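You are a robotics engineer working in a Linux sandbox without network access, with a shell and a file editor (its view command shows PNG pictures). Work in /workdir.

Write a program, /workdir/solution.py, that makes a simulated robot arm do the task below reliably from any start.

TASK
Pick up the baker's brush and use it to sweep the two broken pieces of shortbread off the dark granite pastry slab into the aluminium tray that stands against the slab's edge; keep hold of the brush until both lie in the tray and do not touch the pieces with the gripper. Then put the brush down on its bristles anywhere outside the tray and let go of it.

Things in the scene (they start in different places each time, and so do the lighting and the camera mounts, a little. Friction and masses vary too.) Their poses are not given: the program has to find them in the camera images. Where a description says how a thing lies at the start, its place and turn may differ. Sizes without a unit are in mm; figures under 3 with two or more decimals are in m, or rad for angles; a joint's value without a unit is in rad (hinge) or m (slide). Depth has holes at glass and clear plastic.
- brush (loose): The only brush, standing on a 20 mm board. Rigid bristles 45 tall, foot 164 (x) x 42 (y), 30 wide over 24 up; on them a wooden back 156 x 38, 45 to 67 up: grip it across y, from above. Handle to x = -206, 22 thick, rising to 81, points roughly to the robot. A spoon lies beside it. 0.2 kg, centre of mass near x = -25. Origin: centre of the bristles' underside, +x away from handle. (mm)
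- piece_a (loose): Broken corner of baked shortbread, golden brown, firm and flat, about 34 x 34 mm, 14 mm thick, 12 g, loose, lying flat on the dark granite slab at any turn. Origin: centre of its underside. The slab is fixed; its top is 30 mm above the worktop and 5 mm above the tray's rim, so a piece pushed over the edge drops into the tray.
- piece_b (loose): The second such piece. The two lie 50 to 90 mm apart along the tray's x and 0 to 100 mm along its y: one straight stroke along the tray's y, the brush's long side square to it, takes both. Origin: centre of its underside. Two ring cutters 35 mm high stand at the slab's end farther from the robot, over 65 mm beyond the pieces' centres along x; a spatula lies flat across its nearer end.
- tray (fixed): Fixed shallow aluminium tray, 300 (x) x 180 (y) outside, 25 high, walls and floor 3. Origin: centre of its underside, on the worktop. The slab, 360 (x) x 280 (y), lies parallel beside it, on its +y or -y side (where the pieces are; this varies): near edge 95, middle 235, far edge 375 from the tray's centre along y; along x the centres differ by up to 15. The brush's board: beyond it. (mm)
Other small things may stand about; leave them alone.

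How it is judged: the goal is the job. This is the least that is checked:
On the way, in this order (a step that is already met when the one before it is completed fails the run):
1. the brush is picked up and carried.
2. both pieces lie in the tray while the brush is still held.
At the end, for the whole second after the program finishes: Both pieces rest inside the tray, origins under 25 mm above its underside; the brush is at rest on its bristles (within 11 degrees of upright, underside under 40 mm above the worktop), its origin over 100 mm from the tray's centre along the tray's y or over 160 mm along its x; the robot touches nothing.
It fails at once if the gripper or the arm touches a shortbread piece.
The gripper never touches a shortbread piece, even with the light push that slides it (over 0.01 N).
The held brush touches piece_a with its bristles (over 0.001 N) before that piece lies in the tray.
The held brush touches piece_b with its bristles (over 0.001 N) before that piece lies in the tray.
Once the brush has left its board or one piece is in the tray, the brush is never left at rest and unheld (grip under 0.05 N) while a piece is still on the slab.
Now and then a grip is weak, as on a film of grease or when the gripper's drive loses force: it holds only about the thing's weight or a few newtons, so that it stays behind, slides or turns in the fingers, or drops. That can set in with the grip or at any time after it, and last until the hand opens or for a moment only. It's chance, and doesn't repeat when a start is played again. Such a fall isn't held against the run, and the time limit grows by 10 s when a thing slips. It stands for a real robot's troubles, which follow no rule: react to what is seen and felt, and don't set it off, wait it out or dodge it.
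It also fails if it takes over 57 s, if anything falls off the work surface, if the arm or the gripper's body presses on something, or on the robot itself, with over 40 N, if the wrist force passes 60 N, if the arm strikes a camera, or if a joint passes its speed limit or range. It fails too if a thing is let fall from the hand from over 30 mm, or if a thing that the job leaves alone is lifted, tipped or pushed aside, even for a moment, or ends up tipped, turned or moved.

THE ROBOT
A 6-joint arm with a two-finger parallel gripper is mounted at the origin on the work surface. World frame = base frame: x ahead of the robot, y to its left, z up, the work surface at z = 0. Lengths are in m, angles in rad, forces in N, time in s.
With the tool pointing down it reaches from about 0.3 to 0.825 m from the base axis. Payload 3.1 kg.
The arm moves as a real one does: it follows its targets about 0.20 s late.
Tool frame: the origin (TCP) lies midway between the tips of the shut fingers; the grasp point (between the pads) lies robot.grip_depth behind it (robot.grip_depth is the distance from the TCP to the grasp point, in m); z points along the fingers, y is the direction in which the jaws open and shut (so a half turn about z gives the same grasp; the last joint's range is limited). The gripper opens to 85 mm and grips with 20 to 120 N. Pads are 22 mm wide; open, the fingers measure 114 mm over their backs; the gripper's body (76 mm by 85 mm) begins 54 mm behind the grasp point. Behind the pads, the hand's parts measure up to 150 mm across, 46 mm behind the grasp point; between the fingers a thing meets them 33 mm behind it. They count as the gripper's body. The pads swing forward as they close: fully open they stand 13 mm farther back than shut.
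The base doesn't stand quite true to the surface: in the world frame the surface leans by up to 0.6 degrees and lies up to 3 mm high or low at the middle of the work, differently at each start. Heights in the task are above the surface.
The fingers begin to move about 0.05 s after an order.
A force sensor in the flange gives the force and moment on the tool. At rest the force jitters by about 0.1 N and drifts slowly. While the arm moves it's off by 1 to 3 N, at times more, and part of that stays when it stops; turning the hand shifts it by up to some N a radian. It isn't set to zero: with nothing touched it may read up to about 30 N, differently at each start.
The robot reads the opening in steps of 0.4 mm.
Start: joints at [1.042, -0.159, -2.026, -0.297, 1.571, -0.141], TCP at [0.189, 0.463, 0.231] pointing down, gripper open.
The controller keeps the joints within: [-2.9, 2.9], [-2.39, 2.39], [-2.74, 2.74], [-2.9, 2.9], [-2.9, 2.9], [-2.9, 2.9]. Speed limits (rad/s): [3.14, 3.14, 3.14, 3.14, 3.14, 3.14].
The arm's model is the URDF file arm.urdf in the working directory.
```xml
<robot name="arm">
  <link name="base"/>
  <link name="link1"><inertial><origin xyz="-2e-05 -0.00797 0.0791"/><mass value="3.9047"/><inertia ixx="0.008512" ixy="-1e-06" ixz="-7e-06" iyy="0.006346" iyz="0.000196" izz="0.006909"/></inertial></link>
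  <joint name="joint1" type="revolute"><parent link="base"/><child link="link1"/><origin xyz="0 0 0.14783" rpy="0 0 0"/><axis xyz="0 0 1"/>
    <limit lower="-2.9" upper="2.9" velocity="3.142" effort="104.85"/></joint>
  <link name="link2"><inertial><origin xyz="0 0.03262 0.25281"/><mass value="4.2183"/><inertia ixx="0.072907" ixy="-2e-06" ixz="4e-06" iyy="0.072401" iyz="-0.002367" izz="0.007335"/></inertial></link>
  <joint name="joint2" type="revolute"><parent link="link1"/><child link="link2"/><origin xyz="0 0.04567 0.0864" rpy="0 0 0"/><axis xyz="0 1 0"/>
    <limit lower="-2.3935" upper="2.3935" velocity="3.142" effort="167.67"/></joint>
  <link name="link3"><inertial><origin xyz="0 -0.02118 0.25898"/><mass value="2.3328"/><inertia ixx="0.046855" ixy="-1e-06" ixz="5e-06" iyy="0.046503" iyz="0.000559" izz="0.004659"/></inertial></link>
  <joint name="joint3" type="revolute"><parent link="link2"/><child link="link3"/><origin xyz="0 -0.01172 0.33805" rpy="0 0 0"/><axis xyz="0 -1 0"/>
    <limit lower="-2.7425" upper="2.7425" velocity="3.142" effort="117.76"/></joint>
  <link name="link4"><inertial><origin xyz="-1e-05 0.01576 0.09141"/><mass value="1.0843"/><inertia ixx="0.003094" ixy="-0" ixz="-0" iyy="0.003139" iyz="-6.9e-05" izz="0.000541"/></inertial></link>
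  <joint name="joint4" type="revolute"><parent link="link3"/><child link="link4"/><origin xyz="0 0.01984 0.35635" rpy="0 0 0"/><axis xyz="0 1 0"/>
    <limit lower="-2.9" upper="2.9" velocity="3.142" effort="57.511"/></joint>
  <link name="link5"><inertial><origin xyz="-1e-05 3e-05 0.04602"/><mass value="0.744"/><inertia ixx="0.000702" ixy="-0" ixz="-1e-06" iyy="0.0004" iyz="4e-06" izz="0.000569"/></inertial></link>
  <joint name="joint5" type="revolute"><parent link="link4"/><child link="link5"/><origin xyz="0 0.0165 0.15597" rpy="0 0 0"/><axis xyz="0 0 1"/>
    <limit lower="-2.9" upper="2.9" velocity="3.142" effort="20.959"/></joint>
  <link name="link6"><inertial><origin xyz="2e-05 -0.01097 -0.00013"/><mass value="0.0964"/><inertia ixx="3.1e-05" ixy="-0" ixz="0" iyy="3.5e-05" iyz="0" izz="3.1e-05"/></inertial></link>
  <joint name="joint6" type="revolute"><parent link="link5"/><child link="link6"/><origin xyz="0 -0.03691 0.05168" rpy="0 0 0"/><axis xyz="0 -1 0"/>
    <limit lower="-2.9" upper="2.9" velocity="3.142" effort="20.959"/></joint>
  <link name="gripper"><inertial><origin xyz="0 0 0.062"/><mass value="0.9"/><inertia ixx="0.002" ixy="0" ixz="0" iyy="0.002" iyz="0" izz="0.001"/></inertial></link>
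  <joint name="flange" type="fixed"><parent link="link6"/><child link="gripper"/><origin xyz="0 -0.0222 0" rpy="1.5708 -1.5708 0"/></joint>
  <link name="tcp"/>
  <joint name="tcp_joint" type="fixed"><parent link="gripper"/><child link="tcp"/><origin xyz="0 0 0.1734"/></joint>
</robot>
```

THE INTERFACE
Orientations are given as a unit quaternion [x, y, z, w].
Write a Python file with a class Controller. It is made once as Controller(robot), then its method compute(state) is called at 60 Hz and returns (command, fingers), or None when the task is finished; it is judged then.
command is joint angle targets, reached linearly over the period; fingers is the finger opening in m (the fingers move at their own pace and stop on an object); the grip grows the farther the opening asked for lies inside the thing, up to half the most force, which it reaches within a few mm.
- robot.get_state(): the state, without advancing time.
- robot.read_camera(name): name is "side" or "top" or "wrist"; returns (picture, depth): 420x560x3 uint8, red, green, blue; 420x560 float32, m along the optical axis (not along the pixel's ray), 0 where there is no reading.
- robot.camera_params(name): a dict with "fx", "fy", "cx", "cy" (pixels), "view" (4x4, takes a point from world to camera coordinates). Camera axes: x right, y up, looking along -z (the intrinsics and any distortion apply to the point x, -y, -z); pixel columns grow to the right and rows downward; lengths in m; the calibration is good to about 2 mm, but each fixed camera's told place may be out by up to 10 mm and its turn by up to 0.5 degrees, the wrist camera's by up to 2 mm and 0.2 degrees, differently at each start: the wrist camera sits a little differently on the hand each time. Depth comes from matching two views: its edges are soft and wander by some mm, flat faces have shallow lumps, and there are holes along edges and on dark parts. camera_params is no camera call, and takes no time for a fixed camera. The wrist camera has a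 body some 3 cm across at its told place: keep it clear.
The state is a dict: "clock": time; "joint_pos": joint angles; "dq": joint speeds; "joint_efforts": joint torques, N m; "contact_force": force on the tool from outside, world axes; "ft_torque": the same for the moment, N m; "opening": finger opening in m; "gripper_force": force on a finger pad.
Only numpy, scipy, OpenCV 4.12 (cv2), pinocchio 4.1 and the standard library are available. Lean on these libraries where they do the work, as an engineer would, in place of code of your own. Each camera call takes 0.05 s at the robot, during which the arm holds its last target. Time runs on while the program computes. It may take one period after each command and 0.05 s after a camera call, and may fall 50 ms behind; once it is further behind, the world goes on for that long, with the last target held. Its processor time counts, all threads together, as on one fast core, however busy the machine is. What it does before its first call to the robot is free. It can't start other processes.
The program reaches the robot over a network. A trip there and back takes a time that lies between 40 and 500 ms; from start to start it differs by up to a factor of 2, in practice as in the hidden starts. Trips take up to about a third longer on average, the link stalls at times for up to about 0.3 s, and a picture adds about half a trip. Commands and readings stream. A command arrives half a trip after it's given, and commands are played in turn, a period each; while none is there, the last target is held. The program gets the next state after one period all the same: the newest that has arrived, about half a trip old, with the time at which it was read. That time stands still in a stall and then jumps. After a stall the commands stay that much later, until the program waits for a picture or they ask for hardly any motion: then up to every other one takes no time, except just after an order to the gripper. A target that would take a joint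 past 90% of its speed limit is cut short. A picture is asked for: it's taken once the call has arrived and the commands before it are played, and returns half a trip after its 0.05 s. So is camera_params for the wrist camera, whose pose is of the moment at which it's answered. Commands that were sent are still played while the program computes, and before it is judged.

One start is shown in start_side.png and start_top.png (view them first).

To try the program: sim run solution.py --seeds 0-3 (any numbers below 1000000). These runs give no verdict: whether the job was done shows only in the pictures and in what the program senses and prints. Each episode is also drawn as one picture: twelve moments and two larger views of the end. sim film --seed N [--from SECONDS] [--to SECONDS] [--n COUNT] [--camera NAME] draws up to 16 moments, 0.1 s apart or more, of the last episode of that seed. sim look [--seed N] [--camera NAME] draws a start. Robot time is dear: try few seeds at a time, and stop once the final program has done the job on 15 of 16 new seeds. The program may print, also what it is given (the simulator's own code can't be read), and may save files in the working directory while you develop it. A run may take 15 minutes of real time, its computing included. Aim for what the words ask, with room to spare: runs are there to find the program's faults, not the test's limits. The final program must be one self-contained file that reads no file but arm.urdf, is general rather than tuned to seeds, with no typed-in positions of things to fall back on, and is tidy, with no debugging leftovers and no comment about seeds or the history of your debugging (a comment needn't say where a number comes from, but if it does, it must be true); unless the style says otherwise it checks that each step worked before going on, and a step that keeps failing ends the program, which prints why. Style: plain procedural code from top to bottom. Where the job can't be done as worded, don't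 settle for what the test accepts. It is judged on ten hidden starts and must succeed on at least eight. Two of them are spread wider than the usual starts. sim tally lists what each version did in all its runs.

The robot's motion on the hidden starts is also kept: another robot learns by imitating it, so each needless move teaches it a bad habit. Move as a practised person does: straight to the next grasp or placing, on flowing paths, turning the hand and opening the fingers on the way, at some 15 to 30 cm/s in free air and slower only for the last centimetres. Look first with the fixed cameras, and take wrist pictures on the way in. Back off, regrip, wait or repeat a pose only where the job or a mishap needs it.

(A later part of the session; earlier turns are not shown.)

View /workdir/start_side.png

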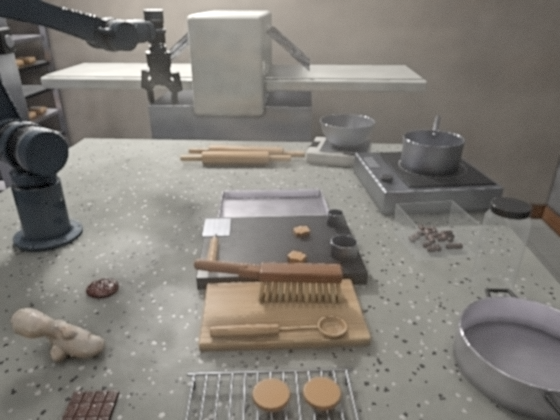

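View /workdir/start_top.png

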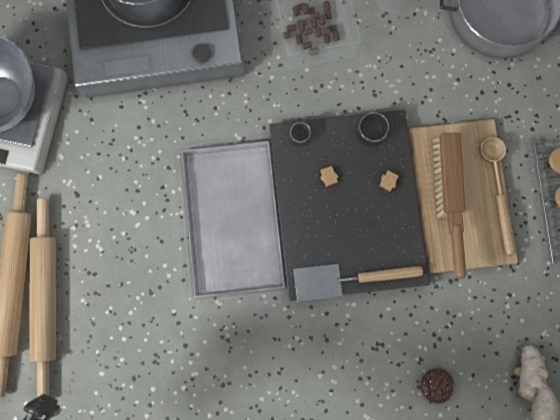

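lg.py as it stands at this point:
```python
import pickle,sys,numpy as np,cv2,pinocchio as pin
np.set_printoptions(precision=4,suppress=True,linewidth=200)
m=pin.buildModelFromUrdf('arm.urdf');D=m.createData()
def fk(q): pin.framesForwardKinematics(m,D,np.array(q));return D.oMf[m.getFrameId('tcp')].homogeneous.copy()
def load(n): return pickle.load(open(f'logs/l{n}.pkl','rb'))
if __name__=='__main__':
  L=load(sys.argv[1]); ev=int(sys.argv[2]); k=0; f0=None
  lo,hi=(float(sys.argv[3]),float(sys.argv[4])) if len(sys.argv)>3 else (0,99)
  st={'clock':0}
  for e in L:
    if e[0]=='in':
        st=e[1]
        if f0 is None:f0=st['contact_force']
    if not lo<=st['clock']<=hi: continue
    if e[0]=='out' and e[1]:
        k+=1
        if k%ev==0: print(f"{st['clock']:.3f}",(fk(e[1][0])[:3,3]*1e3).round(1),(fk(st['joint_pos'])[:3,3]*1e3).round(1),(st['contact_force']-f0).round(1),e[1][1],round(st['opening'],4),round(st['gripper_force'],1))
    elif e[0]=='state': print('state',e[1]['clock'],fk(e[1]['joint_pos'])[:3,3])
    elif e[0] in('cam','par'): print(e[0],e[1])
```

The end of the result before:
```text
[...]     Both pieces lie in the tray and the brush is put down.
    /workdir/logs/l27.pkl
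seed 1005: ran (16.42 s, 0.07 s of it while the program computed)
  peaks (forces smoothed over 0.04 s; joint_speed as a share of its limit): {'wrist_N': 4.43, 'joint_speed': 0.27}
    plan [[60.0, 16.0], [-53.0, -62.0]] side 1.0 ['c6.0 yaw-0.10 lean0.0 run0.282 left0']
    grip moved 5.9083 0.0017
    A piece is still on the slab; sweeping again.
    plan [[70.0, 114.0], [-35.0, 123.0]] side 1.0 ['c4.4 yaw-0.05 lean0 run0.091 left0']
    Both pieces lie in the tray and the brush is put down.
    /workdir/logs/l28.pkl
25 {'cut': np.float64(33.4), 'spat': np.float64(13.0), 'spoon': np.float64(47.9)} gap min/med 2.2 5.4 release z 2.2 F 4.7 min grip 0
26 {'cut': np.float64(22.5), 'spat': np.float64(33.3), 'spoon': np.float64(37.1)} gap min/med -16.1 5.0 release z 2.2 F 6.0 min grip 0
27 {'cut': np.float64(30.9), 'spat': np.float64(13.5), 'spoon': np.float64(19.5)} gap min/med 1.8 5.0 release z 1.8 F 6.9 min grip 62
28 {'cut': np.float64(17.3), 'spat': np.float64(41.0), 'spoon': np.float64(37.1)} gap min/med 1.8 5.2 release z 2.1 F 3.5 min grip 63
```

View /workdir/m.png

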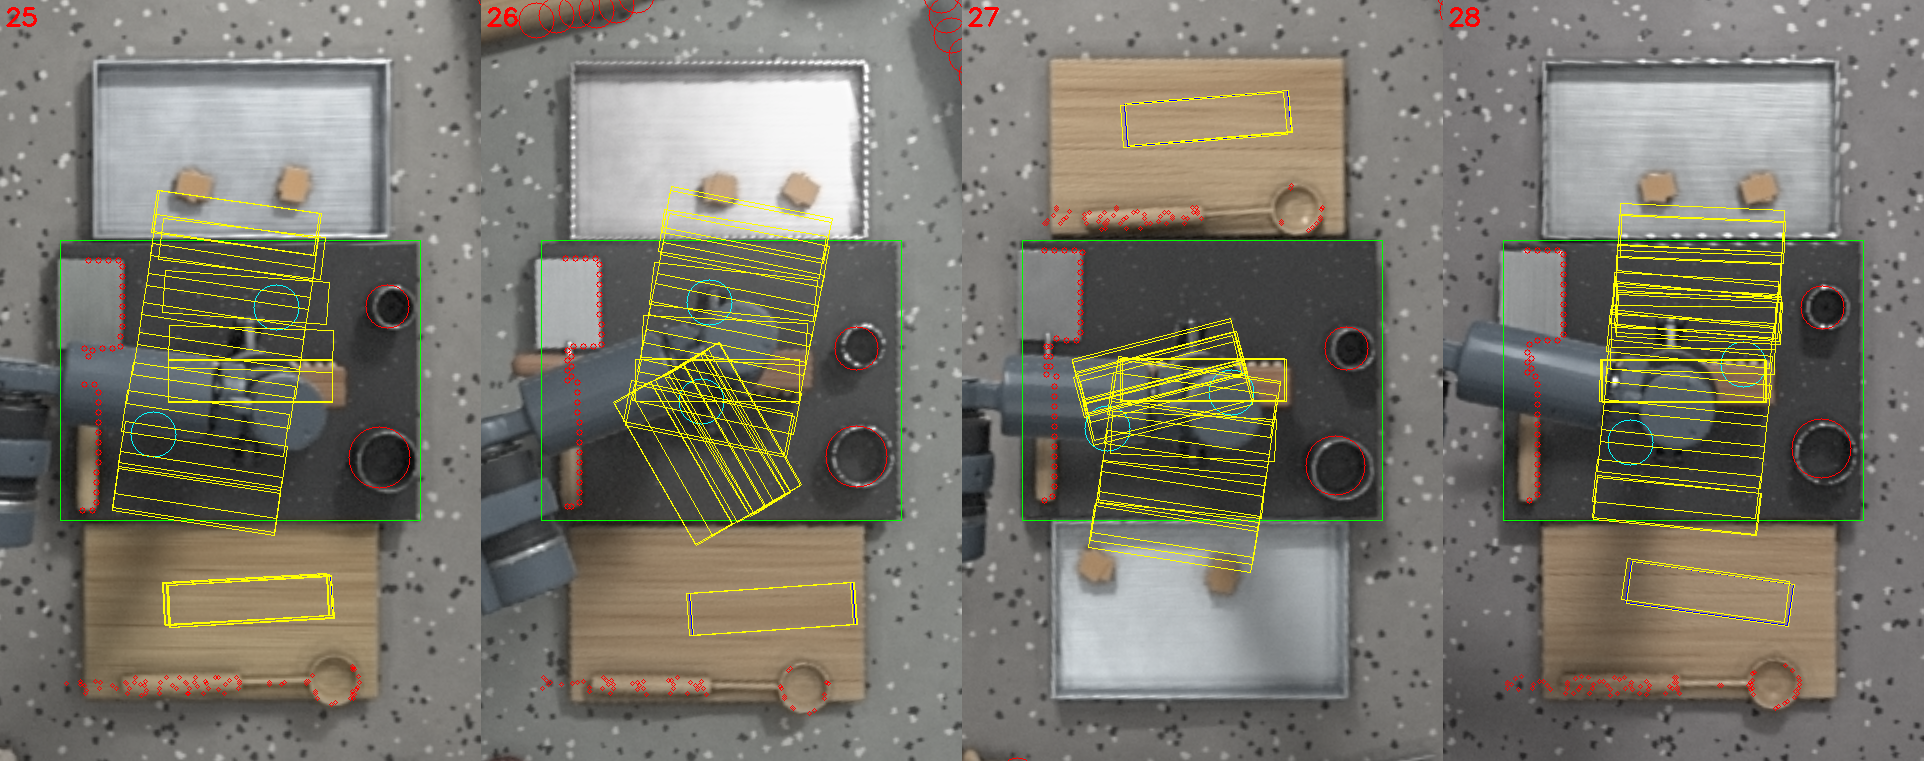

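```bash
cd /workdir; cat > t10.py <<'E'
from lg import *; import solution as S,t1,time,collections
from types import SimpleNamespace as NS
rng=np.random.default_rng(1); cnt=collections.Counter(); T=[]
for n in (11,13,14,15,16,17,18,19,20,21,25,26):
    sc=NS(**[e[1] for e in load(n) if e[0]=='plan'][0]); ob=sc.obstacles
    for k in range(20):
        while 1:
            P=np.c_[rng.uniform(-.11,.15,2),rng.uniform(-.115,.115,2),[.023]*2]
            if np.linalg.norm(P[0]-P[1])>.06 and (np.linalg.norm(P[:,None,:2]-ob[:,:2],axis=2)-ob[:,2]).min()>.036: break
        sc.pieces=P; t=time.time()
        try: S.plan_strokes(sc,sc.brush); key=len(sc.strokes)
        except S.Failure: key='fail'; print(n,sc.side,sc.frame[0,3].round(2),(P[:,:2]*1e3).round().tolist(),(ob[:2,:3]*1e3).round().tolist(),round(time.time()-t,1))
        cnt[key]+=1; T.append(time.time()-t)
print(cnt,np.percentile(T,[50,90,99,100]))
E
OMP_NUM_THREADS=1 python3 t10.py
```

```bash
cd /workdir; cat solution.py; awk 'length>120' solution.py | wc -l
```

```text
16 -1.0 0.62 [[10.0, -10.0], [109.0, 23.0]] [[138.0, 76.0, 22.0], [141.0, -49.0, 31.0]] 2.9
17 -1.0 0.56 [[16.0, 58.0], [141.0, -9.0]] [[138.0, 89.0, 22.0], [142.0, -80.0, 31.0]] 3.1
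17 -1.0 0.56 [[75.0, -63.0], [150.0, 24.0]] [[138.0, 89.0, 22.0], [142.0, -80.0, 31.0]] 0.8
Counter({1: 154, 2: 72, 3: 10, 'fail': 3, 4: 1}) [0.04   0.2847 0.7119 3.052 ]
```

```text
"""Sweep two pieces of shortbread off a slab into a tray with a baker's brush.

The top camera finds everything; a wrist picture on the way to the brush corrects its error. A
planner picks the fewest straight strokes that bring each piece to the tray on the bristles and
keep clear of the cutters, the spatula and the spoon.

Places are given in the slab frame: origin on the worktop under the slab's centre, x along its
long side away from the robot, z up. Obstacles are upright cylinders, rows of x, y, radius, top;
pieces are rows of x, y, radius. Functions that move the arm are generators, which yield once per
control period.
"""
from collections import deque
from types import SimpleNamespace

import cv2
import numpy as np
import pinocchio as pin
from scipy.interpolate import CubicHermiteSpline
from scipy.ndimage import map_coordinates
from scipy.optimize import least_squares, minimize
from scipy.special import expit

cv2.setNumThreads(1)

# Sizes of things.
SLAB_HALF = np.array([0.180, 0.140])
SLAB_TOP = 0.030
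BOARD_TOP = 0.020
BOARD_OFFSET = 0.235
TRAY_HALF = np.array([0.150, 0.090])
TRAY_OFFSET = 0.235
TRAY_FLOOR = 0.003
PIECE_THICKNESS = 0.014
PIECE_RADIUS = 0.023
PIECE_AREA = 0.00095
CUTTER_TOP = SLAB_TOP + 0.035
FOOT_HALF = np.array([0.082, 0.021])
BACK_HALF = np.array([0.078, 0.019])
BACK_TOP = 0.067
GRASP_POINT = np.array([-0.025, 0.0, 0.056])  # over the brush's centre of mass

CELL = 0.0015  # of the maps that pictures are resampled to

# Strokes.
SWEEP_HEIGHT = SLAB_TOP + 0.0055
CARRY_HEIGHT = SLAB_TOP + PIECE_THICKNESS + 0.009
LIFT_HEIGHT = CUTTER_TOP + 0.010
OVERRUN = 0.030      # how far the bristles go past the slab's edge
PUSH_DRIFT = 0.010   # how far a piece may wander while it is pushed
LEAN = 0.5           # forward lean of the brush where it starts over the spoon or the spatula
MOST_YAW = np.pi / 2  # the farthest the brush is turned from the slab's x
STROKE_TIME = 2.5    # what a stroke costs, besides its length

# Motion.
PERIOD = 1 / 60
RAMP = 0.35
FREE_SPEED, SWEEP_SPEED, SLOW_SPEED, TURN_SPEED = 0.28, 0.15, 0.06, 1.2
OPEN, SHUT = 0.062, 0.025
PICTURE_AGE = 0.065  # a picture is this much older than the state read after it
STALL_TIME = 0.28    # if a picture takes longer, it is not known when it was taken
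BUMP_FORCE = 12.0
FIRM_GRIP = 30.0
MOST_TRIES = 4


class Failure(Exception):
    """The job cannot go on."""


class Slip(Exception):
    """The brush is no longer held well enough to work with."""


class Bump(Exception):
    """The hand or the brush has met something."""


# ---------------------------------------------------------------- geometry

def pose(x, y, z, yaw=0.0):
    c, s = np.cos(yaw), np.sin(yaw)
    return np.array([[c, -s, 0, x], [s, c, 0, y], [0, 0, 1, z], [0, 0, 0, 1.0]])


def turn_about(point, rotation):
    frame = np.eye(4)
    frame[:3, :3] = pin.exp3(np.asarray(rotation, float))
    frame[:3, 3] = point - frame[:3, :3] @ point
    return frame


def upright(frame, z):
    return pose(*frame[:2, 3], z, yaw_of(frame))


def yaw_of(frame):
    return np.arctan2(frame[1, 0], frame[0, 0])


def apply(frame, points):
    return points @ frame[:3, :3].T + frame[:3, 3]


def foot_gaps(brush, discs):
    """The gaps, seen from above, between the brush's foot and rows of x, y, radius."""
    local = (discs[:, :2] - brush[:2, 3]) @ pose(0, 0, 0, yaw_of(brush))[:2, :2]
    return np.linalg.norm(np.maximum(np.abs(local) - FOOT_HALF, 0), axis=1) - discs[:, 2]


def worktop_frame(points):
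    """The frame next to that of the points in which their lowest wide plane is z = 0."""
    points = points[np.abs(points[:, 2]) < 0.035]
    if len(points) < 500:
        raise Failure("the worktop is not in view")
    design = np.c_[points[:, :2], np.ones(len(points))]
    plane = np.array([0.0, 0.0, np.percentile(points[:, 2], 30)])
    for band in (0.010, 0.006, 0.003):
        near = np.abs(design @ plane - points[:, 2]) < band
        plane = np.linalg.lstsq(design[near], points[near, 2], rcond=None)[0]
    return pose(0, 0, plane[2]) @ turn_about(np.zeros(3), (plane[1], -plane[0], 0))


# ---------------------------------------------------------------- pictures

def top_picture(robot, lens, place):
    rgb, depth = robot.read_camera("top")
    return SimpleNamespace(rgb=rgb, depth=depth, lens=lens, place=place, depth_error=0.018)


def wrist_picture(arm, scene):
    """A wrist picture; the arm may still be coming to rest, so its pose is interpolated."""
    for _ in range(2):
        rgb, depth = arm.robot.read_camera("wrist")
        before = arm.state
        sense(arm, arm.robot.get_state())
        if PICTURE_AGE < arm.state["clock"] - before["clock"] < STALL_TIME:
            break
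    joints, moment = arm.state["joint_pos"], arm.state["clock"] - PICTURE_AGE
    if moment > before["clock"]:
        joints = CubicHermiteSpline(*([before[key], arm.state[key]] for key in ("clock", "joint_pos", "dq")))(moment)
    place = np.linalg.inv(scene.frame) @ hand_pose(arm, joints) @ arm.mount
    return SimpleNamespace(rgb=rgb, depth=depth, lens=arm.lens, place=place, depth_error=0.005)


def cloud(shot, step=1):
    """The point behind each pixel; NaN where there is no depth."""
    k = shot.lens
    depth = shot.depth[::step, ::step]
    depth = np.where(depth > 0, depth, np.nan)
    rows, cols = np.ogrid[:shot.depth.shape[0]:step, :shot.depth.shape[1]:step]
    local = np.stack([(cols - k["cx"]) / k["fx"] * depth, (k["cy"] - rows) / k["fy"] * depth, -depth], -1)
    return apply(shot.place, local)


def grid(centre, half, cell):
    """The x, y of the cells of a map."""
    xs, ys = (c + np.arange(-h, h + cell / 2, cell) for c, h in zip(centre, half))
    return np.stack(np.meshgrid(xs, ys), -1)


def project(shot, points):
    """The columns and rows at which points appear."""
    k = shot.lens
    x, y, z = np.moveaxis(apply(np.linalg.inv(shot.place), points), -1, 0)
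    return k["cx"] - k["fx"] * x / z, k["cy"] + k["fy"] * y / z


def plan_view(shot, image, cells, z):
    """An image from the shot, resampled at the cells of a map that lies at height z."""
    cols, rows = project(shot, np.dstack([cells, np.full(cells.shape[:2], z)]))
    return cv2.remap(image, cols.astype(np.float32), rows.astype(np.float32), cv2.INTER_LINEAR)


def morph(mask, operation, size):
    return cv2.morphologyEx(mask.astype(np.uint8), operation, np.ones((size, size), np.uint8)) > 0


def blobs(mask, least):
    """The connected parts of a mask that have at least so many cells, largest first."""
    mask = morph(morph(mask, cv2.MORPH_CLOSE, 3), cv2.MORPH_OPEN, 3)
    _, labels, stats, _ = cv2.connectedComponentsWithStats(mask.astype(np.uint8))
    areas = stats[1:, cv2.CC_STAT_AREA]
    return [labels == i + 1 for i in np.argsort(-areas) if areas[i] >= least]


def golden(rgb):
    red, green, blue = np.moveaxis(rgb.astype(np.float32), -1, 0)
    return (red - blue > 0.17 * red) & (red - blue > 18) & (red > green)


# ---------------------------------------------------------------- finding things

def find_slab(shot):
    """The slab frame in a levelled shot: the slab-sized rectangle that best covers the dark raised face."""
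    points = cloud(shot)
    height = points[..., 2]
    rgb = cv2.medianBlur(shot.rgb, 3)
    value = rgb.max(2)
    dark = (value < 0.9 * np.median(value[np.abs(height) < 0.005])) & (rgb[..., 0] < 1.25 * rgb[..., 2])
    dark &= (height > 0.012) & (height < 0.05)
    parts = blobs(dark, 5000)
    if not parts:
        raise Failure("the slab was not found")
    cells = grid(np.nanmean(points[parts[0]], 0)[:2], (0.27, 0.27), 0.003)
    main, face = (cells[plan_view(shot, mask.astype(np.float32), cells, SLAB_TOP) > 0.5]
                  for mask in (parts[0], dark & morph(parts[0], cv2.MORPH_DILATE, 51)))
    centre, size, angle = cv2.minAreaRect(main.astype(np.float32))
    yaw = (np.radians(angle) + (np.pi if size[0] < size[1] else np.pi / 2)) % np.pi - np.pi / 2

    def uncovered(guess):
        local = (face - guess[:2]) @ pose(0, 0, 0, guess[2])[:2, :2]
        return 1 - expit((SLAB_HALF - np.abs(local)) / 0.002).prod(1).mean()

    simplex = np.array([*centre, yaw]) + np.eye(4, 3) * (0.005, 0.005, 0.03)
    fit = minimize(uncovered, simplex[-1], method="Nelder-Mead", options={"initial_simplex": simplex, "xatol": 5e-4})
    if fit.fun > 0.15 or len(face) * 0.003 ** 2 < 0.6 * 4 * SLAB_HALF.prod():
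        raise Failure("the slab was not found")
    return pose(*fit.x[:2], 0, fit.x[2])


def find_crust(shot, cells, z, tolerance):
    """The cells of each patch of shortbread colour that lies at about height z."""
    height = plan_view(shot, cloud(shot)[..., 2].astype(np.float32), cells, z)
    crust = golden(plan_view(shot, shot.rgb, cells, z)) & ~(np.abs(height - z) > tolerance)
    return [cells[blob] for blob in blobs(crust, 0.3 * PIECE_AREA / CELL ** 2)]


def find_pieces(shot):
    """The pieces that are seen whole on the slab."""
    cells, pieces = grid((0.02, 0), SLAB_HALF - (0.02, 0), CELL), []  # without the end with the spatula's handle
    for patch in find_crust(shot, cells, SLAB_TOP + PIECE_THICKNESS, shot.depth_error):
        middle = patch.mean(0)
        compact = np.linalg.norm(patch - middle, axis=1).max() < PIECE_RADIUS + 0.008
        if compact and len(patch) * CELL ** 2 > 0.85 * PIECE_AREA:
            pieces.append([*middle, PIECE_RADIUS])
    return np.reshape(pieces, (-1, 3))


def find_in_tray(shot, side):
    """The x of each piece in the tray; a patch too large or too long for one piece is two."""
    cells = grid((0, side * TRAY_OFFSET), TRAY_HALF + (0.01, 0), CELL)
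    places = []
    for patch in find_crust(shot, cells, TRAY_FLOOR + PIECE_THICKNESS, 0.04):
        x, y = middle = patch.mean(0)
        if side * y > SLAB_HALF[1] + 0.014:
            large = len(patch) * CELL ** 2 > 1.45 * PIECE_AREA
            long = np.linalg.norm(patch - middle, axis=1).max() > PIECE_RADIUS + 0.004
            places += [x] * (2 if large or long else 1)
    return places


def find_cutters(shot):
    """The two ring cutters, by their bright rims."""
    cells = grid((0.135, 0), (0.095, 0.175), CELL)
    light = np.log(plan_view(shot, shot.rgb, cells, CUTTER_TOP).max(2) + 10.0).astype(np.float32)
    ridges = np.minimum(cv2.morphologyEx(light, cv2.MORPH_TOPHAT, np.ones((5, 5), np.uint8)), 0.5)
    radii = np.arange(0.015, 0.036, 0.001)
    spread = np.linalg.norm(grid((0, 0), (0.039, 0.039), CELL), axis=2)
    scores = []
    for radius in radii:
        ring = np.exp(-((spread - radius) / 0.0012) ** 2).astype(np.float32)
        scores.append(cv2.filter2D(ridges, -1, ring / ring.sum(), borderType=cv2.BORDER_CONSTANT))
    scores = np.array(scores) * (np.abs(cells) < SLAB_HALF).all(2)
    cutters = []
    for _ in range(2):
        size, row, col = np.unravel_index(scores.argmax(), scores.shape)
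        if scores[size, row, col] < 0.17:
            raise Failure("a ring cutter was not found")
        cutters.append([*cells[row, col], radii[size] + 0.002, CUTTER_TOP])
        scores[:, np.linalg.norm(cells - cells[row, col], axis=2) < radii[size] + 0.015] = 0
    return np.array(cutters)


def outline(mask, every):
    """The rows and columns of every so many cells around the parts of a mask."""
    contours = cv2.findContours(mask.astype(np.uint8), cv2.RETR_LIST, cv2.CHAIN_APPROX_NONE)[0]
    cols, rows = np.vstack([np.zeros((0, 2), int), *(contour[::every, 0] for contour in contours)]).T
    return rows, cols


def find_spatula(shot, known):
    """The outline of whatever lies on the slab besides the known things; the blade is low."""
    cells = grid((0, 0), SLAB_HALF - (0.02, 0.01), 0.002)
    near_end = cells[..., 0] < -0.1
    rgb = plan_view(shot, shot.rgb, cells, SLAB_TOP + 0.005)
    bright = rgb.max(2) > np.where(near_end, 1.35, 1.8) * np.median(rgb.max(2))
    for x, y, radius in known:
        bright &= np.linalg.norm(cells - (x, y), axis=2) > radius + 0.014
    bright = sum(blobs(morph(bright, cv2.MORPH_OPEN, 3), 40), np.zeros(bright.shape)) > 0
    handle = cv2.dilate((bright & golden(rgb)).astype(np.uint8), np.ones((51, 5), np.uint8)) > 0
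    tops = SLAB_TOP + np.where(near_end & ~handle, 0.005, 0.017)
    discs = np.dstack([cells, np.full(tops.shape, 0.003), tops])[outline(bright, 5)]
    return discs[discs[:, 0] > cells[0, 0, 0]]


def find_surroundings(shot):
    """The outline of what stands around the slab, board and tray; a wide hole in the depth is a clear thing."""
    cells = grid((0, 0), (0.42, 0.42), 0.005)
    points = cloud(shot).reshape(-1, 3)
    points = points[(np.abs(points[:, :2]) < 0.42).all(1) & (points[:, 2] > 0.02) & (points[:, 2] < 0.2)]
    taken = plan_view(shot, morph(shot.depth == 0, cv2.MORPH_OPEN, 5).astype(np.float32), cells, SLAB_TOP) > 0.5
    taken[tuple(np.round((points[:, 1::-1] + 0.42) / 0.005).astype(int).T)] = True
    x, y = np.moveaxis(cells, -1, 0)
    taken &= (x > SLAB_HALF[0] + 0.025) | (np.abs(y) > 0.35)
    around = cells[outline(morph(morph(taken, cv2.MORPH_CLOSE, 5), cv2.MORPH_OPEN, 3), 4)]
    around = around[(np.abs(around) < 0.415).all(1) & (around[:, 0] > -0.2)]
    return np.c_[around, np.tile((0.018, 0.2), (len(around), 1))]


def find_spoon(shot, scene):
    """What reaches the slab's level on the board."""
    points = cloud(shot, 2)
    beyond = -scene.side * points[..., 1] - SLAB_HALF[1]
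    off_brush = (np.abs(apply(np.linalg.inv(scene.brush), points)[..., :2]) > FOOT_HALF + 0.008).any(2)
    raised = (points[..., 2] > SLAB_TOP) & (points[..., 2] < SLAB_TOP + 0.02) & (beyond > 0.003) & (beyond < 0.2)
    points = points[morph(raised & off_brush, cv2.MORPH_OPEN, 3)]
    # A finger may hide the near end of the spoon's handle, so the handle is taken to go on.
    points = np.vstack([points, points[points[:, 2] > SLAB_TOP + 0.006] - (0.06, 0, 0)])
    points = points[np.argsort(-points[:, 2])]
    highest = np.unique(np.round(points[:, :2] / (0.015, 0.005)), axis=0, return_index=True)[1]
    return np.c_[points[highest, :2], np.full(len(highest), 0.002), points[highest, 2]]


def find_brush(shot):
    """The standing brush, the bar of its size nearest to the slab: its pose, and whether its tip is in view."""
    points = cloud(shot)
    x, y, z = np.moveaxis(points, -1, 0)
    high = (z > 0.072) & (z < 0.125) & (np.abs(x) < 0.36) & (np.abs(y) < 0.42)
    found = []
    for blob in blobs(high, 400):
        body = points[blob & high]
        middle = body[:, :2].mean(0)
        axis = np.linalg.eigh(np.cov(body[:, :2].T))[1][:, 1]
        axis *= np.sign(axis[0])
        along, across = (body[:, :2] - middle) @ axis, (body[:, :2] - middle) @ (-axis[1], axis[0])
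        tip = np.percentile(along, 99.5)
        top = np.median(body[along > tip - 0.14, 2])
        origin = middle + (tip - BACK_HALF[0]) * axis
        if 0.11 < tip - along.min() < 0.32 and across.std() < 0.016 and top > 0.078 and abs(origin[1]) < 0.335:
            found.append((pose(*origin, top - BACK_TOP, np.arctan2(axis[1], axis[0])), not blob[:4].any()))
< truncated lines 341-613 >
...that rises smoothly from 0 to 1."""
    u = np.clip(t / RAMP, 0, 1)
    return RAMP * (u ** 3 - u ** 4 / 2) + max(t - RAMP, 0)


def sense(arm, state):
    """Take in a state. The load is the force without its spikes and its slowly drifting zero."""
    if state["clock"] > arm.state["clock"]:
        arm.forces.append(state["contact_force"])
        arm.load = np.median(arm.forces, axis=0) - arm.force_zero
        if np.linalg.norm(arm.load) < BUMP_FORCE:
            arm.force_zero += arm.load * PERIOD / 1.5
    arm.state = state


def brush_in_fingers(arm):
    return arm.state["opening"] > 2 * BACK_HALF[1] - 0.007


def glide(arm, scene, legs, guarded=True):
    """Move the hand as if it took the brush through legs of (pose, speed, delay).

    A leg speeds up while the one before it slows down, or `delay` later for a sharper corner.
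    """
    origin = last = arm.target
    parts, end = [], 0.0
    for brush, speed, delay in legs:
        goal = scene.frame @ brush @ arm.grip
        shift, turn = goal[:3, 3] - last[:3, 3], pin.log3(goal[:3, :3] @ last[:3, :3].T)
        cruise = max(np.linalg.norm(shift) / speed, np.linalg.norm(turn) / TURN_SPEED, PERIOD)
        parts.append((end + delay, cruise, shift, turn))
        end, last = end + delay + cruise, goal
    for t in np.arange(PERIOD, end + RAMP + PERIOD, PERIOD):
        target = origin.copy()
        for start, cruise, shift, turn in parts:
            share = (ramped(t - start) - ramped(t - start - cruise)) / cruise
            target[:3, 3] += share * shift
            target[:3, :3] = pin.exp3(share * turn) @ target[:3, :3]
        aim(arm, target)
        yield
        if arm.holding and not brush_in_fingers(arm):
            raise Slip("the brush left the fingers")
        if guarded and np.linalg.norm(arm.load) > BUMP_FORCE:
            raise Bump("the hand met something")


def wait_for(condition, seconds):
    for _ in range(round(seconds / PERIOD)):
        if condition():
            return True
        yield
    return condition()


def settle(arm, within):
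    def arrived():
        return np.linalg.norm(hand_pose(arm, arm.state["joint_pos"])[:3, 3] - arm.target[:3, 3]) < within
    yield from wait_for(arrived, 1.2)


def brush_pose(arm, scene, hand):
    """Where the brush is if it is held by the hand at a pose."""
    return np.linalg.inv(scene.frame) @ hand @ np.linalg.inv(arm.grip)


# ---------------------------------------------------------------- the steps of the job

def look_from_above(arm, scene, height):
    """Bring the empty hand over the brush and take a wrist picture."""
    arm.grip = arm.square_grip
    yield from glide(arm, scene, [(upright(scene.brush, scene.brush[2, 3] + height) @ pose(0.005, 0, 0), FREE_SPEED, 0)])
    yield from settle(arm, 0.006)
    return wrist_picture(arm, scene)


def locate_brush(arm, scene, shot):
    """Find the brush in a wrist picture, looking again if its tip is cut off."""
    for _ in range(MOST_TRIES):
        scene.brush, whole = find_brush(shot)
        if whole:
            return shot
        scene.brush = scene.brush @ pose(0.015, 0, 0)
        shot = yield from look_from_above(arm, scene, 0.17)
    raise Failure("the brush's tip does not come into view")


def grasp(arm, scene):
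    arm.fingers = OPEN
    yield from glide(arm, scene, [(scene.brush @ pose(0, 0, 0.025), FREE_SPEED, 0), (scene.brush, 2 * SLOW_SPEED, 0)])
    yield from settle(arm, 0.006)
    for _ in range(MOST_TRIES):
        arm.fingers = SHUT
        yield
        if scene.pieces is not None and not scene.strokes:
            plan_strokes(scene, scene.brush)  # while the fingers close
        if (yield from wait_for(lambda: arm.state["gripper_force"] > FIRM_GRIP and brush_in_fingers(arm), 0.8)):
            arm.holding = True
            return
        if not brush_in_fingers(arm):
            raise Slip("the fingers missed the brush")
        print("The grip is weak; gripping again.")
        yield from let_go(arm)
    raise Failure("the gripper does not grip firmly")


def let_go(arm):
    arm.holding, arm.fingers = False, OPEN
    if not (yield from wait_for(lambda: arm.state["opening"] > 0.046, 1.5)):
        raise Failure("the fingers do not open")


def measure_grip(arm, scene):
    """See how the brush sits in the hand and allow for it; returns the picture and how far it has moved."""
    shot = wrist_picture(arm, scene)
    offset = brush_offset(shot, shot.place @ np.linalg.inv(arm.square_grip @ arm.mount))
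    if offset is None or not brush_in_fingers(arm):
        arm.holding = False
        raise Slip("the brush left the fingers")
    grip = np.linalg.inv(pose(0, 0, offset[0]) @ turn_about(GRASP_POINT, (0, offset[1], 0))) @ arm.square_grip
    moved, arm.grip = grip_change(arm.grip, grip), grip
    return shot, moved


def grip_change(old, new):
    """The most that an end of the bristles moves from one grip to another."""
    ends = np.outer((1, -1), (FOOT_HALF[0], 0, 0))
    return np.linalg.norm(apply(np.linalg.inv(old), ends) - apply(np.linalg.inv(new), ends), axis=1).max()


def support_under(scene, brush):
    """The height of the slab or the board if the brush could be stood down on it here, else None."""
    x, y, _ = apply(brush, GRASP_POINT)
    if foot_gaps(brush, things_about(scene)).min() > 0.003:
        if abs(x) < SLAB_HALF[0] - 0.03 and abs(y) < SLAB_HALF[1] - 0.015:
            return SLAB_TOP
        if abs(x) < 0.11 and abs(-scene.side * y - BOARD_OFFSET) < 0.07:
            return BOARD_TOP
    return None


def check_grip(arm, scene):
    """Go on with a brush that has shifted a little; regrip one that slides on or hangs by its edge."""
    shot, moved = measure_grip(arm, scene)
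    if moved > 0.003 and scene.strokes:
        shot, moved = measure_grip(arm, scene)
        unsound = moved > 0.0015 or grip_change(arm.square_grip, arm.grip) > 0.013
        if unsound and support_under(scene, brush_pose(arm, scene, arm.target)):
            raise Slip("the brush slides in the fingers")
    return shot


def things_about(scene):
    """The obstacles and the pieces, as cylinders."""
    pieces = [] if scene.pieces is None else scene.pieces
    return np.vstack([scene.obstacles, *([*piece, SLAB_TOP + PIECE_THICKNESS] for piece in pieces)])


def clear_height(scene, origin, goal):
    """How high the bristles must be on the way between two poses."""
    things, height = things_about(scene), SWEEP_HEIGHT + 0.003
    for x, y, yaw in np.linspace(*([*end[:2, 3], yaw_of(end)] for end in (origin, goal)), 15):
        near = foot_gaps(pose(x, y, 0, yaw), things) < 0.008
        height = max(height, things[near, 3].max(initial=0) + 0.010)
    return min(height, LIFT_HEIGHT)


def carry(arm, scene, goal):
    """Lift the brush as far as is needed and bring it over a pose, checking the grip on the way."""
    brush = brush_pose(arm, scene, arm.target)
    height = max(clear_height(scene, brush, goal), CARRY_HEIGHT if scene.strokes else goal[2, 3])
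    lift = LIFT_HEIGHT if brush[2, 3] < SLAB_TOP + 0.0025 else height
    if brush[2, 3] < lift - 0.004:
        yield from glide(arm, scene, [(upright(brush, lift), FREE_SPEED, 0)])
        check_grip(arm, scene)
    yield from glide(arm, scene, [(pose(0, 0, max(height - max(goal[2, 3], SWEEP_HEIGHT), 0)) @ goal, FREE_SPEED, 0)])
    return check_grip(arm, scene)


def stroke_pose(stroke, travelled, lean):
    """The brush some way along a stroke, leaning forward about the front edge of its foot."""
    place = stroke.start + travelled * stroke.ahead
    edge = np.r_[place + FOOT_HALF[1] * stroke.ahead, SWEEP_HEIGHT]
    axis = np.array([-stroke.ahead[1], stroke.ahead[0], 0])
    return turn_about(edge, lean * axis) @ pose(*place, SWEEP_HEIGHT, stroke.yaw)


def pieces_as_planned(scene, shot):
    """Whether the pieces in view lie where the plan has them; if not, correct their places."""
    agreed = True
    for seen in find_pieces(shot):
        misses = np.linalg.norm(scene.pieces[:, :2] - seen[:2], axis=1)
        nearest = misses.argmin()
        if (scene.pieces[nearest, 2] - PIECE_RADIUS) / 2 + 0.009 < misses[nearest] < 0.045:
            scene.pieces[nearest], agreed = seen, False
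    return agreed


def sweep(arm, scene):
    """Make the next stroke; if another follows, back off and lift."""
    stroke = scene.strokes.pop(0)
    legs = [(stroke_pose(stroke, 0, stroke.lean), 2 * SLOW_SPEED, 0)]
    if stroke.lean and stroke.run > 0.16:  # straighten up once the whole foot is on the slab
        legs += [(stroke_pose(stroke, 0.045, LEAN), SWEEP_SPEED, 0.25),
                 (stroke_pose(stroke, (0.045 + stroke.run) / 2, LEAN / 2), SWEEP_SPEED, 0),
                 (stroke_pose(stroke, stroke.run, 0), SWEEP_SPEED, 0)]
    else:
        legs.append((stroke_pose(stroke, stroke.run, stroke.lean), SWEEP_SPEED, 0.25))
    if scene.strokes:
        back = OVERRUN + 0.025 if len(stroke.left_over) < len(scene.pieces) else 0.020
        legs.append((upright(stroke_pose(stroke, stroke.run - back, 0), CARRY_HEIGHT), SWEEP_SPEED, RAMP))
    scene.pieces = None
    yield from glide(arm, scene, legs)
    scene.pieces, scene.dropped = stroke.left_over, stroke.dropped
    if scene.strokes:
        check_grip(arm, scene)


def count_pieces(arm, scene, shots=()):
    """Take the pieces' places from a new top picture and other shots; False unless both are seen."""
    top = top_picture(arm.robot, scene.top.lens, scene.top.place)
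    dropped, pieces = find_in_tray(top, scene.side)[:2], []
    missing = 2 - len(dropped)
    for shot in (top, *shots) if missing else ():
        pieces += [p for p in find_pieces(shot) if all(np.linalg.norm(p - q) > PIECE_RADIUS for q in pieces)]
    if len(pieces) == missing:
        scene.pieces, scene.dropped, scene.strokes = np.reshape(pieces, (-1, 3)), dropped, []
    return len(pieces) == missing


def count_from_aside(arm, scene):
    """Take the brush over its board, where the arm hides nothing, and find the pieces again."""
    yield from carry(arm, scene, pose(0, -scene.side * BOARD_OFFSET, LIFT_HEIGHT))
    if not count_pieces(arm, scene):
        raise Failure("a piece is neither on the slab nor in the tray")


def clear_slab(arm, scene):
    """Sweep until both pieces are seen in the tray; ends with the brush over its parking place."""
    for _ in range(MOST_TRIES):
        if scene.pieces is None:
            yield from count_from_aside(arm, scene)
        if not scene.strokes:
            plan_strokes(scene, brush_pose(arm, scene, arm.target))
        while scene.strokes:
            shot = yield from carry(arm, scene, stroke_pose(scene.strokes[0], 0, scene.strokes[0].lean))
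            if not pieces_as_planned(scene, shot):
                plan_strokes(scene, brush_pose(arm, scene, arm.target))
                yield from carry(arm, scene, stroke_pose(scene.strokes[0], 0, scene.strokes[0].lean))
            yield from sweep(arm, scene)
        yield from carry(arm, scene, parking_place(scene))
        if not count_pieces(arm, scene):
            scene.pieces = None
            yield from count_from_aside(arm, scene)
        if not len(scene.pieces):
            return
        print("A piece is still on the slab; sweeping again.")
    raise Failure("a piece stays on the slab")


def put_down(arm, scene):
    """Stand the brush down where it is, and let go."""
    brush = brush_pose(arm, scene, arm.target)
    level = support_under(scene, brush)
    if level is None:
        raise Failure("there is no room to stand the brush down")
    scene.brush = upright(brush, level)
    legs = [(upright(brush, level + 0.008), 3 * SLOW_SPEED, 0)] if brush[2, 3] > level + 0.012 else []
    yield from glide(arm, scene, [*legs, (scene.brush, SLOW_SPEED, 0)])
    yield from settle(arm, 0.002)
    yield from let_go(arm)


def withdraw(arm, scene):
    """Raise the open hand and see that the brush stands."""
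    arm.grip = arm.square_grip
    yield from glide(arm, scene, [(scene.brush @ pose(0, 0, 0.07), FREE_SPEED, 0)])
    offset = brush_offset(wrist_picture(arm, scene), scene.brush)
    if offset is None or abs(offset[0]) > 0.008 or abs(offset[1]) > 0.1:
        raise Slip("the brush does not stand as it was put")


def recover(arm, scene, mishap):
    """Get back to a firmly held brush or to an empty hand above it, and see where things are now."""
    hand = hand_pose(arm, arm.state["joint_pos"])
    scene.strokes = []
    if isinstance(mishap, Bump):
        arm.joints, arm.target = np.array(arm.state["joint_pos"]), hand
        away = pose(*(0.02 * arm.load / np.linalg.norm(arm.load) + (0, 0, 0.005))) @ hand
        yield from glide(arm, scene, [(brush_pose(arm, scene, away), FREE_SPEED, 0)], guarded=False)
        yield from settle(arm, 0.003)
        if arm.holding:
            scene.pieces = None
            return
    elif arm.holding and brush_in_fingers(arm):
        yield from put_down(arm, scene)
        hand = arm.target
    yield from let_go(arm)
    arm.grip = arm.square_grip
    scene.brush = upright(brush_pose(arm, scene, hand), SLAB_TOP)
    shot = yield from look_from_above(arm, scene, 0.11)
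    shot = yield from locate_brush(arm, scene, shot)
    if not count_pieces(arm, scene, [shot]):
        scene.pieces = None


def job_is_done(arm, scene):
    """Whether the pieces are in the tray and the brush stands free on the slab or the board."""
    if arm.holding or scene.pieces is None or len(scene.pieces):
        return False
    level = support_under(scene, scene.brush)
    return level is not None and abs(scene.brush[2, 3] - level) < 0.004


def do_job(arm):
    scene = survey(arm.robot)
    shot = yield from look_from_above(arm, scene, 0.17)
    calibrate(scene, shot)
    shot = yield from locate_brush(arm, scene, shot)
    scene.obstacles = np.vstack([scene.obstacles, find_spoon(shot, scene)])
    mishap = None
    for _ in range(MOST_TRIES + 1):
        try:
            if mishap:
                yield from recover(arm, scene, mishap)
            if not job_is_done(arm, scene):
                if not arm.holding:
                    yield from grasp(arm, scene)
                yield from clear_slab(arm, scene)
                yield from put_down(arm, scene)
                yield from withdraw(arm, scene)
            print("Both pieces lie in the tray and the brush is put down.")
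            return
        except (Slip, Bump) as event:
            print(f"At {arm.state['clock']:.1f} s {event}.")
            mishap = event
    raise Failure("too many mishaps")


class Controller:
    def __init__(self, robot):
        self.arm = make_arm(robot)
        self.steps = do_job(self.arm)

    def compute(self, state):
        sense(self.arm, state)
        try:
            next(self.steps)
        except StopIteration:
            return None
        except (Failure, Bump) as reason:
            print(f"Stopped: {reason}.")
            return None
        return self.arm.joints, self.arm.fingers
2
```

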